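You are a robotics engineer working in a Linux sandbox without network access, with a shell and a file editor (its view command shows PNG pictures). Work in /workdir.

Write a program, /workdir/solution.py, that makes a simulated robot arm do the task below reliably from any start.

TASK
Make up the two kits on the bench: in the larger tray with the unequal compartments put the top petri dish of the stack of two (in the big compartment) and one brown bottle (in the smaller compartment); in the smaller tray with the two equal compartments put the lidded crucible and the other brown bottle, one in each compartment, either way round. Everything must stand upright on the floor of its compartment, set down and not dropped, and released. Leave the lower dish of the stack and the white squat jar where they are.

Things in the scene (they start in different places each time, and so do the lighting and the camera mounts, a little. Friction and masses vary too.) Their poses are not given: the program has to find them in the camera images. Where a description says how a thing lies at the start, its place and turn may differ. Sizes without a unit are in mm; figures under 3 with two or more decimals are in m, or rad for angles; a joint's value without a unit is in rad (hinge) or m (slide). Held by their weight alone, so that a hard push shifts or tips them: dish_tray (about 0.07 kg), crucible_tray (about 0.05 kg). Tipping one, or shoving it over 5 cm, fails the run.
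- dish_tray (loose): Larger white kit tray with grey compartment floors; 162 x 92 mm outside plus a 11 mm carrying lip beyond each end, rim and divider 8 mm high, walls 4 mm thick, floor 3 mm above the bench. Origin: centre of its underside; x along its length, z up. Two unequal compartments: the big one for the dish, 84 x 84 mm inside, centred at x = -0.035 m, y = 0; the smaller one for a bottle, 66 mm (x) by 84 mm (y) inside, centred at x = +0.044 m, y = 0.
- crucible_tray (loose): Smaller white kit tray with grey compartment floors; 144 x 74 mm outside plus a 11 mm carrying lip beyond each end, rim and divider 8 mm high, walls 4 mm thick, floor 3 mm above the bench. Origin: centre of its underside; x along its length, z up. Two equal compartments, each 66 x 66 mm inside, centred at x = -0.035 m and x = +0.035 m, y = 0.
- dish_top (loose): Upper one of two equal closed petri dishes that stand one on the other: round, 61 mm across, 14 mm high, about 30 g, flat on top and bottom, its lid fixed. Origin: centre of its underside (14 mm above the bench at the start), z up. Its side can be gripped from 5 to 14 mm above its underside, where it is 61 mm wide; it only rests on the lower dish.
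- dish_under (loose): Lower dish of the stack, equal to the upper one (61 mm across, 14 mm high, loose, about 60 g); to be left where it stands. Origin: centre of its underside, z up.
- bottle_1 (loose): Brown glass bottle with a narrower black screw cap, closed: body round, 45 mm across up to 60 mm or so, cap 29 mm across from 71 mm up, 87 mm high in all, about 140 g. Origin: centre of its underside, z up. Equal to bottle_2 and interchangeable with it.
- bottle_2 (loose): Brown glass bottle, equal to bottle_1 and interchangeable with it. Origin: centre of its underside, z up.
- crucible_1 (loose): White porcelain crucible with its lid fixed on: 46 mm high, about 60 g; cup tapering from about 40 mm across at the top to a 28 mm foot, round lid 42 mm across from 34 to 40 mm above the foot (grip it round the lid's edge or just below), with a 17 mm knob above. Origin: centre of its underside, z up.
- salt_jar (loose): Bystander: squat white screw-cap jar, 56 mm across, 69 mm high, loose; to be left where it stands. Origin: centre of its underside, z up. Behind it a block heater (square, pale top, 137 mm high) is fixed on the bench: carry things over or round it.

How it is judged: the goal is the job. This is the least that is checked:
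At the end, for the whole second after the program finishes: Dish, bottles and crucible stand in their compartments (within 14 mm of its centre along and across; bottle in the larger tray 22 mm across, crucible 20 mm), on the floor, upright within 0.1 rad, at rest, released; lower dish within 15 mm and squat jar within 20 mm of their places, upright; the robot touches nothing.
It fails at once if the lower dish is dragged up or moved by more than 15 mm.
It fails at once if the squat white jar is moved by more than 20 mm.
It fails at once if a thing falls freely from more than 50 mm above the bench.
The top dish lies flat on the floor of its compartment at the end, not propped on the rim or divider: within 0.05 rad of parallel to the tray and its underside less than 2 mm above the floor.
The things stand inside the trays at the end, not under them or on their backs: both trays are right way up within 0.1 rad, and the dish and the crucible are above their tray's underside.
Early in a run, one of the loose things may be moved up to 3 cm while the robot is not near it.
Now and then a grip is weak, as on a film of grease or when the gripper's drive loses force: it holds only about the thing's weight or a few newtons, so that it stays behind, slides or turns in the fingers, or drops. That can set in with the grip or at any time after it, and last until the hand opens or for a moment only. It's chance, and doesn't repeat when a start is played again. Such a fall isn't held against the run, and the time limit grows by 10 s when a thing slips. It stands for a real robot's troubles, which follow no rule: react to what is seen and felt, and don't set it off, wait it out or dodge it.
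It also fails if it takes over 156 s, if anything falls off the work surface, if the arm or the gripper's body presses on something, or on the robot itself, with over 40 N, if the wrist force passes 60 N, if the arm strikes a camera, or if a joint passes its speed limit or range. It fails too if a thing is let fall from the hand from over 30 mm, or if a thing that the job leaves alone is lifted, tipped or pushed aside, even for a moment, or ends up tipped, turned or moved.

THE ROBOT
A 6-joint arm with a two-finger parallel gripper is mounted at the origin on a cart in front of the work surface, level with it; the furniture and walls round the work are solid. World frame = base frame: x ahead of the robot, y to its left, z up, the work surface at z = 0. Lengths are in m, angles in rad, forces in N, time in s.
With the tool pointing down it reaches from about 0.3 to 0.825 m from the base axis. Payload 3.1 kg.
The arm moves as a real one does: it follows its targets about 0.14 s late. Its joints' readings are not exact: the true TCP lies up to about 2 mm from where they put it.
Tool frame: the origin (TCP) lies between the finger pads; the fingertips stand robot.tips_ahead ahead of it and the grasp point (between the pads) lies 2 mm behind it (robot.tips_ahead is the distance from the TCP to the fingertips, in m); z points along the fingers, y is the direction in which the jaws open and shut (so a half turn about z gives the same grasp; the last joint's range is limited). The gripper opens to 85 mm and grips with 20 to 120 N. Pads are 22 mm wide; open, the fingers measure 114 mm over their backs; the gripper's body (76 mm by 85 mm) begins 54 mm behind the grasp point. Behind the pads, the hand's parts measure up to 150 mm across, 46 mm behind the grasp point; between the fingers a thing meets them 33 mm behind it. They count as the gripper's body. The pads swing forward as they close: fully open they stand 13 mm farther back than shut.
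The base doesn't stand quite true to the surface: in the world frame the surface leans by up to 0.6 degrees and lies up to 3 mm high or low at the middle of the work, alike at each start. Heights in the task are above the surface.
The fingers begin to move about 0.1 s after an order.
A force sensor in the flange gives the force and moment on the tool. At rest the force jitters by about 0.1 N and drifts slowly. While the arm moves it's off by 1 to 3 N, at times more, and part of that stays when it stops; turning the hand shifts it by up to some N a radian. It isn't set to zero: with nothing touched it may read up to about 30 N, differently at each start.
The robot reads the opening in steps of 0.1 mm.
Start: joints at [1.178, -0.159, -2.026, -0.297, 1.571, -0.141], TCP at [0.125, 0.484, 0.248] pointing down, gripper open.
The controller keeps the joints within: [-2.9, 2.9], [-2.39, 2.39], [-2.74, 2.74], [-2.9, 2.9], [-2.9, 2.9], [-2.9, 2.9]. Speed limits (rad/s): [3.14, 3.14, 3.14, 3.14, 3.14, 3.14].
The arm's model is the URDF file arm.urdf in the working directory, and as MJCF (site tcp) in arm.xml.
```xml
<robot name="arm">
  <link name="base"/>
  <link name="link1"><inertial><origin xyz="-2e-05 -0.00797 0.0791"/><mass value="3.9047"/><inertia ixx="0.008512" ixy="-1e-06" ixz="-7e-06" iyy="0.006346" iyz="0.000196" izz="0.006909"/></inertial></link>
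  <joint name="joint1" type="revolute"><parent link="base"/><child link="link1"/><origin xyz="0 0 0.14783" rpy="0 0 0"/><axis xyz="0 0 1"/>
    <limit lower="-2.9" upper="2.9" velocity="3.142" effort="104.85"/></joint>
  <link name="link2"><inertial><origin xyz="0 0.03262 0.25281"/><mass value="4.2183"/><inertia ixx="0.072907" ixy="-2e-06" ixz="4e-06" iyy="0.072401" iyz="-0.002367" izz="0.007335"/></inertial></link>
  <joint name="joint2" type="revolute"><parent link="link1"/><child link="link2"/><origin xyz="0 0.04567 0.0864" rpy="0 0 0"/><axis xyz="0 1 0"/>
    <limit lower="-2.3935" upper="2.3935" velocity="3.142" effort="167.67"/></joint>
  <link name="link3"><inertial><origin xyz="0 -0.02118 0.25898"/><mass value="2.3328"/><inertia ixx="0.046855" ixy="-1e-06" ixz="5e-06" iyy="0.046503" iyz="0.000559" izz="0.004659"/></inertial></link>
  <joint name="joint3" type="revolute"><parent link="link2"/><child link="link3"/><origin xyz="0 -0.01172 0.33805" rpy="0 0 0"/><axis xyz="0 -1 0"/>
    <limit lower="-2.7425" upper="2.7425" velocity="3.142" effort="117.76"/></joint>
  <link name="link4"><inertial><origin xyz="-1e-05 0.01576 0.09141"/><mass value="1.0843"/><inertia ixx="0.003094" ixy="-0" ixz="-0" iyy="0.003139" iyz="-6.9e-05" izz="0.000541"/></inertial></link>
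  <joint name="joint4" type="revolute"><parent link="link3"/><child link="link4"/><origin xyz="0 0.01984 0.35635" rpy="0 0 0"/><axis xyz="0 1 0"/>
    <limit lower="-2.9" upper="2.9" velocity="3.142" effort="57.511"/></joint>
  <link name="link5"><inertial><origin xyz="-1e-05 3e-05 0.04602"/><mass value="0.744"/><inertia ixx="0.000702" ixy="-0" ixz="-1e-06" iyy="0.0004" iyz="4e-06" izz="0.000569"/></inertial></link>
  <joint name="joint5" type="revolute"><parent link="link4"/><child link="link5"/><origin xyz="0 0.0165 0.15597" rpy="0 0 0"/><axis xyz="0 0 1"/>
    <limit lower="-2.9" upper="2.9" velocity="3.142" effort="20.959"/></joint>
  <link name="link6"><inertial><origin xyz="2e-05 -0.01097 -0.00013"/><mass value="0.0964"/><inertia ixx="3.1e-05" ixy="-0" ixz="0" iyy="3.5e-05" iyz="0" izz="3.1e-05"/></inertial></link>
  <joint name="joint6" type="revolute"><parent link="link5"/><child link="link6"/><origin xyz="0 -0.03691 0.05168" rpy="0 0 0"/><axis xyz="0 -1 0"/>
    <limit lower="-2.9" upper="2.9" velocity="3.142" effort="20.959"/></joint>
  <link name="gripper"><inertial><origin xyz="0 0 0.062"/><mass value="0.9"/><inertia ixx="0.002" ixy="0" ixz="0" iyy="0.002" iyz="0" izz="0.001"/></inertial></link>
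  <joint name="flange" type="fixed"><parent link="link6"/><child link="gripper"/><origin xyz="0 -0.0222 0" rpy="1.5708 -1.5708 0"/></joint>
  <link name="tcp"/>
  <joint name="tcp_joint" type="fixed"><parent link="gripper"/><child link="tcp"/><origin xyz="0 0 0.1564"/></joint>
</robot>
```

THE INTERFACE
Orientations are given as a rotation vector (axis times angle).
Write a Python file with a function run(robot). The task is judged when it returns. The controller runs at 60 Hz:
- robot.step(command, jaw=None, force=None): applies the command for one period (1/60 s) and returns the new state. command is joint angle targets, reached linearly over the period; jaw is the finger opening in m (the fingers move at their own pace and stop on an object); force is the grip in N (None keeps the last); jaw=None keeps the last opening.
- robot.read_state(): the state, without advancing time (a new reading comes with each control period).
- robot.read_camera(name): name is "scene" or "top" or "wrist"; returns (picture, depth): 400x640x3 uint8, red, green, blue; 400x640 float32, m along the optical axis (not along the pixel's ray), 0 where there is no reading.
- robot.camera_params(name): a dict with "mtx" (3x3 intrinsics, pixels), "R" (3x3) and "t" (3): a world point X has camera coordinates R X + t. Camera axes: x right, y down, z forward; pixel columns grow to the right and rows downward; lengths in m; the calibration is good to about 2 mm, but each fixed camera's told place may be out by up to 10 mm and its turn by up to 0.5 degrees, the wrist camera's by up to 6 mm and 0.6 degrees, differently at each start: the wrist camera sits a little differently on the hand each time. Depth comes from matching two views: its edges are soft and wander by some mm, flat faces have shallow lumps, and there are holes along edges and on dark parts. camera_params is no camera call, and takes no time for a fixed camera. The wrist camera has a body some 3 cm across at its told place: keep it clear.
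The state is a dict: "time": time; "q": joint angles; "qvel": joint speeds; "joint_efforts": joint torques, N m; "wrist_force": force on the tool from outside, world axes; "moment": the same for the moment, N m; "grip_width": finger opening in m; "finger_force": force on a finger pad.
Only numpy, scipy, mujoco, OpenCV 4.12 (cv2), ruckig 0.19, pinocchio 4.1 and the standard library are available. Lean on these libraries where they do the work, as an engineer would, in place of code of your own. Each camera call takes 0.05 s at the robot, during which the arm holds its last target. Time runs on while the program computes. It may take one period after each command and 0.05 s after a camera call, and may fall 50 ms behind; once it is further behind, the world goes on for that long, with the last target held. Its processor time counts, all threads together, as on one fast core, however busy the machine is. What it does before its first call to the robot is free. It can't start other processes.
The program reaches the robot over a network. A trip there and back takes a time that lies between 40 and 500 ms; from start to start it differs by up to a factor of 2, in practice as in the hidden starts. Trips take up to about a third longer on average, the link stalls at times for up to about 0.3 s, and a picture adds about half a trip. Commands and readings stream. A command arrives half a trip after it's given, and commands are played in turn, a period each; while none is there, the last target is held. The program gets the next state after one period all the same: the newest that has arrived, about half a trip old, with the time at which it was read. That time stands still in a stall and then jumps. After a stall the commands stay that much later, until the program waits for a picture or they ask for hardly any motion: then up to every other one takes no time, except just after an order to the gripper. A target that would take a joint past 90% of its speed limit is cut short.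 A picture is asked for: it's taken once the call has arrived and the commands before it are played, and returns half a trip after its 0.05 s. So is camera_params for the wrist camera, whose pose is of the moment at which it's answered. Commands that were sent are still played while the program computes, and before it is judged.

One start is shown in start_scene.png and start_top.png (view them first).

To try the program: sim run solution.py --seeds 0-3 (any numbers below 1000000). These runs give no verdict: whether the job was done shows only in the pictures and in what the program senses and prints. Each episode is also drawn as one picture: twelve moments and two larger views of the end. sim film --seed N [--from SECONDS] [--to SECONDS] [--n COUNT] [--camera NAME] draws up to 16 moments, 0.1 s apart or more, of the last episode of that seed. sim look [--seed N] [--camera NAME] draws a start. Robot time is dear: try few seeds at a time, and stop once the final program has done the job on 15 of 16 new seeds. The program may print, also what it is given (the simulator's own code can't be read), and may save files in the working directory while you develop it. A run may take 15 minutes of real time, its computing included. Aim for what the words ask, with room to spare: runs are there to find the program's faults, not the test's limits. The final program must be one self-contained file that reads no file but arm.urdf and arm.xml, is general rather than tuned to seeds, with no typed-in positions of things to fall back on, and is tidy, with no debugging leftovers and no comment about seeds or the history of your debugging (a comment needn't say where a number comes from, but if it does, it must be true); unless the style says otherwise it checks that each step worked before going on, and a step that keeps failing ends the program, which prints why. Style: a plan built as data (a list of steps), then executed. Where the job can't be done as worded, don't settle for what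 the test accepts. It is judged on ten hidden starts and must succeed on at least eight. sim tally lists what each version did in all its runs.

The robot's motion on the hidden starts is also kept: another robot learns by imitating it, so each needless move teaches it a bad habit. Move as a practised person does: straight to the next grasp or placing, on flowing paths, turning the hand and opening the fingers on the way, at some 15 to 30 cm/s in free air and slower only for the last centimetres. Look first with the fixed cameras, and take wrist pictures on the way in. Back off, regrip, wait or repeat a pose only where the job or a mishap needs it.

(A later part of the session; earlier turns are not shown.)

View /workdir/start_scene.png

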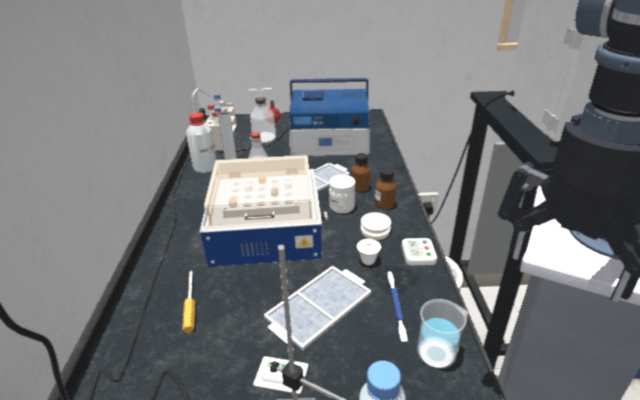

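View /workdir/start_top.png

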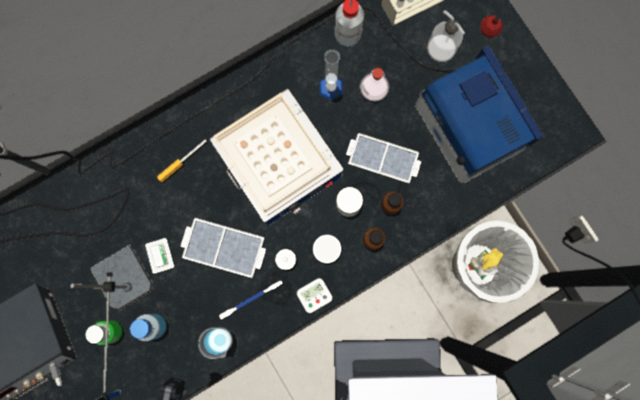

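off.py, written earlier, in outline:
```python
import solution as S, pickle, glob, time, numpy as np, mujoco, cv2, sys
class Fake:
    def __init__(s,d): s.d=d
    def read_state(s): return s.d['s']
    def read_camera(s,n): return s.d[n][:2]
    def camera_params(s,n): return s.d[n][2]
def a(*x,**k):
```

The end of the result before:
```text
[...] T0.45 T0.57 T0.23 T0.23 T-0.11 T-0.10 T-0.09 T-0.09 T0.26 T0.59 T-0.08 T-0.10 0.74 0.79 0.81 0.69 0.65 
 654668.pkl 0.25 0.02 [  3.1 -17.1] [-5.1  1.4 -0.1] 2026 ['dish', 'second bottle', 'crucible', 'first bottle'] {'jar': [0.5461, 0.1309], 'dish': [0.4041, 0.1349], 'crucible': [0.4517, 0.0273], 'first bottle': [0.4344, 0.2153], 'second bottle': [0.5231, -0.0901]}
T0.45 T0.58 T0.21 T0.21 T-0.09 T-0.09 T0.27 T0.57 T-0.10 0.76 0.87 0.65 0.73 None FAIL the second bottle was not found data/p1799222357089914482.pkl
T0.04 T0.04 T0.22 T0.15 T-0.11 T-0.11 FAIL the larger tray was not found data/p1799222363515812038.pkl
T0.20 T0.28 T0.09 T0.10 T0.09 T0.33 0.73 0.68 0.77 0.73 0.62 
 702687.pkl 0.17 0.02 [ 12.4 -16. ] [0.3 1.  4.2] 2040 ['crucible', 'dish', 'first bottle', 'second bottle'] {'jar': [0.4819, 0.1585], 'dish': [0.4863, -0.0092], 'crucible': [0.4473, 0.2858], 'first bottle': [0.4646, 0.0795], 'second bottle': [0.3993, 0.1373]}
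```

```bash
cd /workdir; python - <<'E'
from off import *
fs=sorted(glob.glob('data/p*.pkl')); rows=[]
for f in fs[3:]:
    d=pickle.load(open(f,'rb')); arm=S.Arm(Fake(d),M); top=arm.top_view()
    sl=np.s_[100:300,160:450]
    a=top.picture[...,::-1][sl]; b=np.dstack([top.colour_mask(True)*255,top.colour_mask(False)*255,top.grey*0]).astype(np.uint8)[sl]
    rows.append(cv2.resize(np.hstack([a,b]),None,fx=3,fy=3,interpolation=0))
    print(list(top.tray_candidates()))
cv2.imwrite('pics/m2.png',np.vstack(rows))
E
```

View /workdir/pics/m2.png

```text
[(array([0.62398225, 0.02880583]), np.float64(-2.4833716841645335)), (array([0.50936651, 0.47724476]), np.float64(1.1570647956897857)), (array([0.13814662, 0.00443643]), np.float64(1.562727160272436))]
[(array([0.65160042, 0.04429309]), np.float64(-2.4712290356164273)), (array([0.46542567, 0.44065607]), np.float64(0.8484811249849242)), (array([ 0.12115935, -0.00400844]), np.float64(1.5554016942238509))]
[(array([0.62674701, 0.04860834]), np.float64(-2.441528084056467)), (array([0.42714357, 0.43190426]), np.float64(-2.37394244221303))]
```

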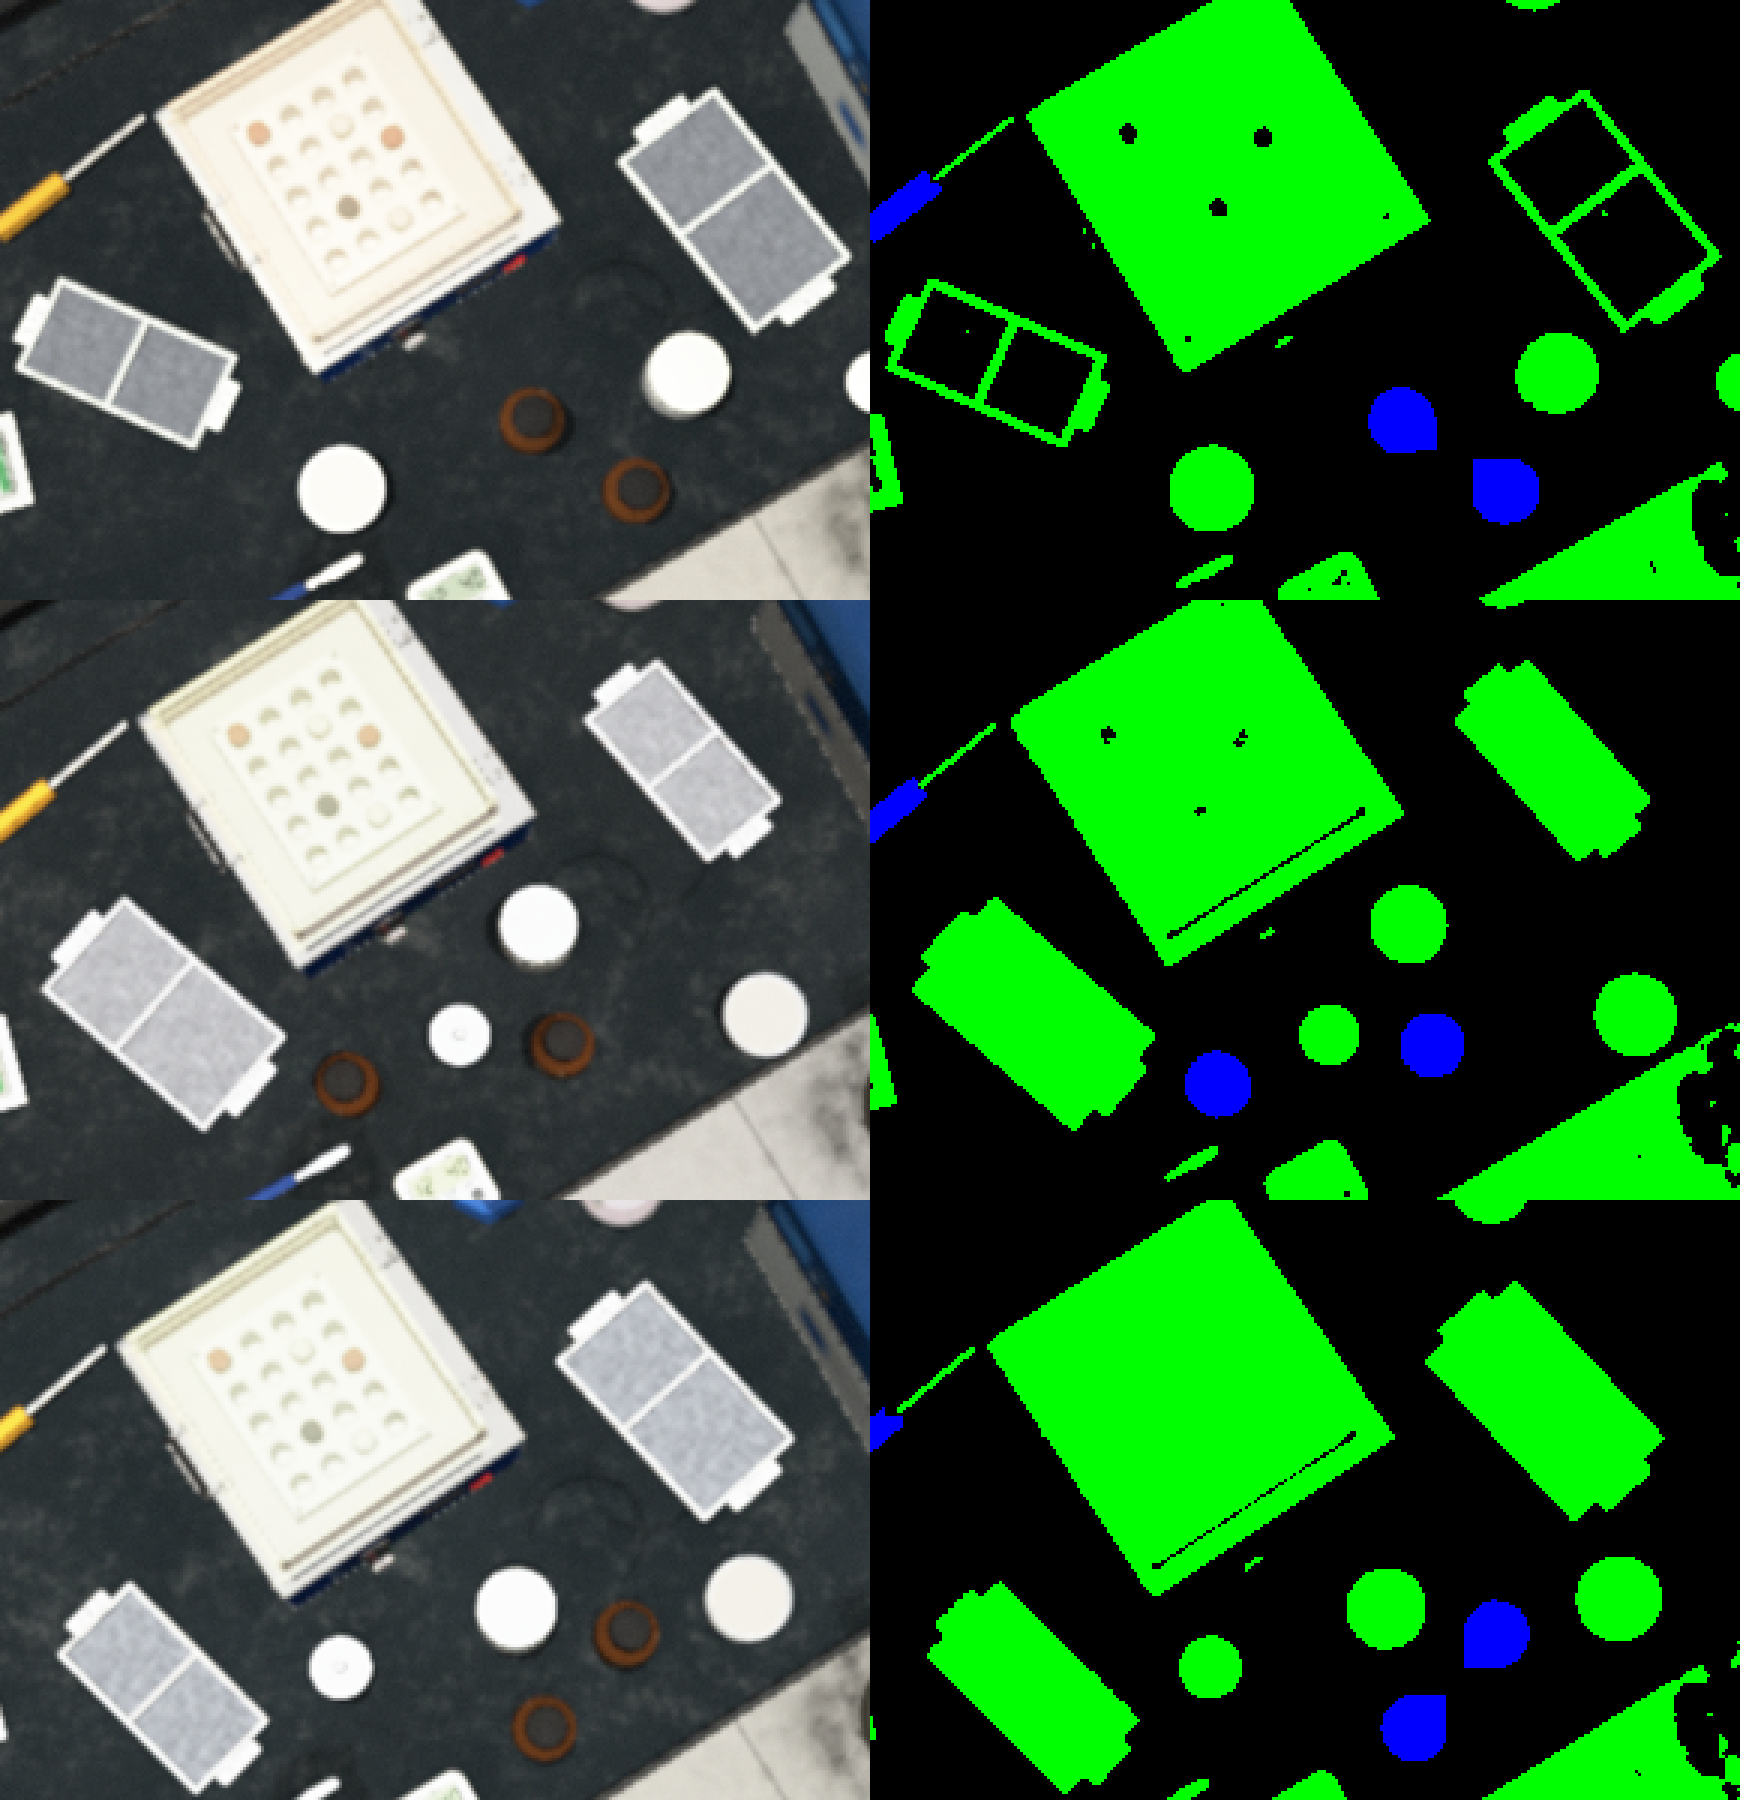

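```bash
cd /workdir; python - <<'E'
from off import *
fs=sorted(glob.glob('data/p*.pkl')); 
d=pickle.load(open(fs[3],'rb')); arm=S.Arm(Fake(d),M); top=arm.top_view()
np.set_printoptions(linewidth=250)
for (u,v) in ((337,240),(372,263)): print(np.nan_to_num(top.height[v-12:v+13:2,u-12:u+13:2]*1000,nan=-99).astype(int))
E
```

```text
[[  1   4  12  28 -99 -99 -99 -99  24  21  12   5   4]
 [  2   6  26 -99  63  73  73  65  54 -99  25  11  11]
 [  8  19 -99  65  77  79  87  78  75  52 -99  20   9]
 [ 10 -99  50  76  82  91  88  87  79  68  46 -99  12]
 [ 14  37  65  75  89  88  92  87  87  85  62  43  19]
 [ 18  42  69  82  85  87  86  87  88  87  71  53  26]
 [ 13  36  61  74  87  87  91  84  87  87  72  57  35]
 [ 11  28  58  73  81  88  86  83  84  79  70  59  37]
 [  5  18  42  64  70  79  84  75  83  77  62  53  34]
 [ -4  10  26  49  70  71  71  74  68  64  54  35  20]
 [ -2   0  17  33  49  52  57  60  53  50  35  20   9]
 [ -1   3   1  14  30  40  41  39  36  27  14   6   3]
 [  2   0   1  -4  13  20  22  25  16  11   6   3   3]]
[[  3  -3   4   1  -1   1   5   1   1  -2  -6  -4  -3]
 [  1   1   2   1   2 -99 -99 -99  11   2   1   2  -5]
 [  6   3   9 -99 -99 -99 -99 -99 -99 -99   9   1   0]
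 [  6   9 -99  39  54 -99 -99 -99 -99  47  32  13   3]
 [ 12 -99  44  59  70  80  83  86  81  73  48  28   2]
 [  7 -99  50  67  77  87  84  85  91  86  68  43  13]
 [ 16 -99  56  67  80  89  88  86  85  81  68  48  14]
 [ 17 -99  45  64  79  79  89  87  86  75  72  41  17]
 [ 13 -99  37  59  70 -99  83  85  81 -99  61  31  11]
 [  9  18  32  56  61  69  79  73  72  60  41  18   3]
 [  4   6  17  42  53  61  64  65  56  35  19   9   6]
 [  5   8  16  25  39  44  48  43 -99  13   1   0   5]
 [  0   2   8  10  20  19  26  19   7   3   1   3   2]]
```

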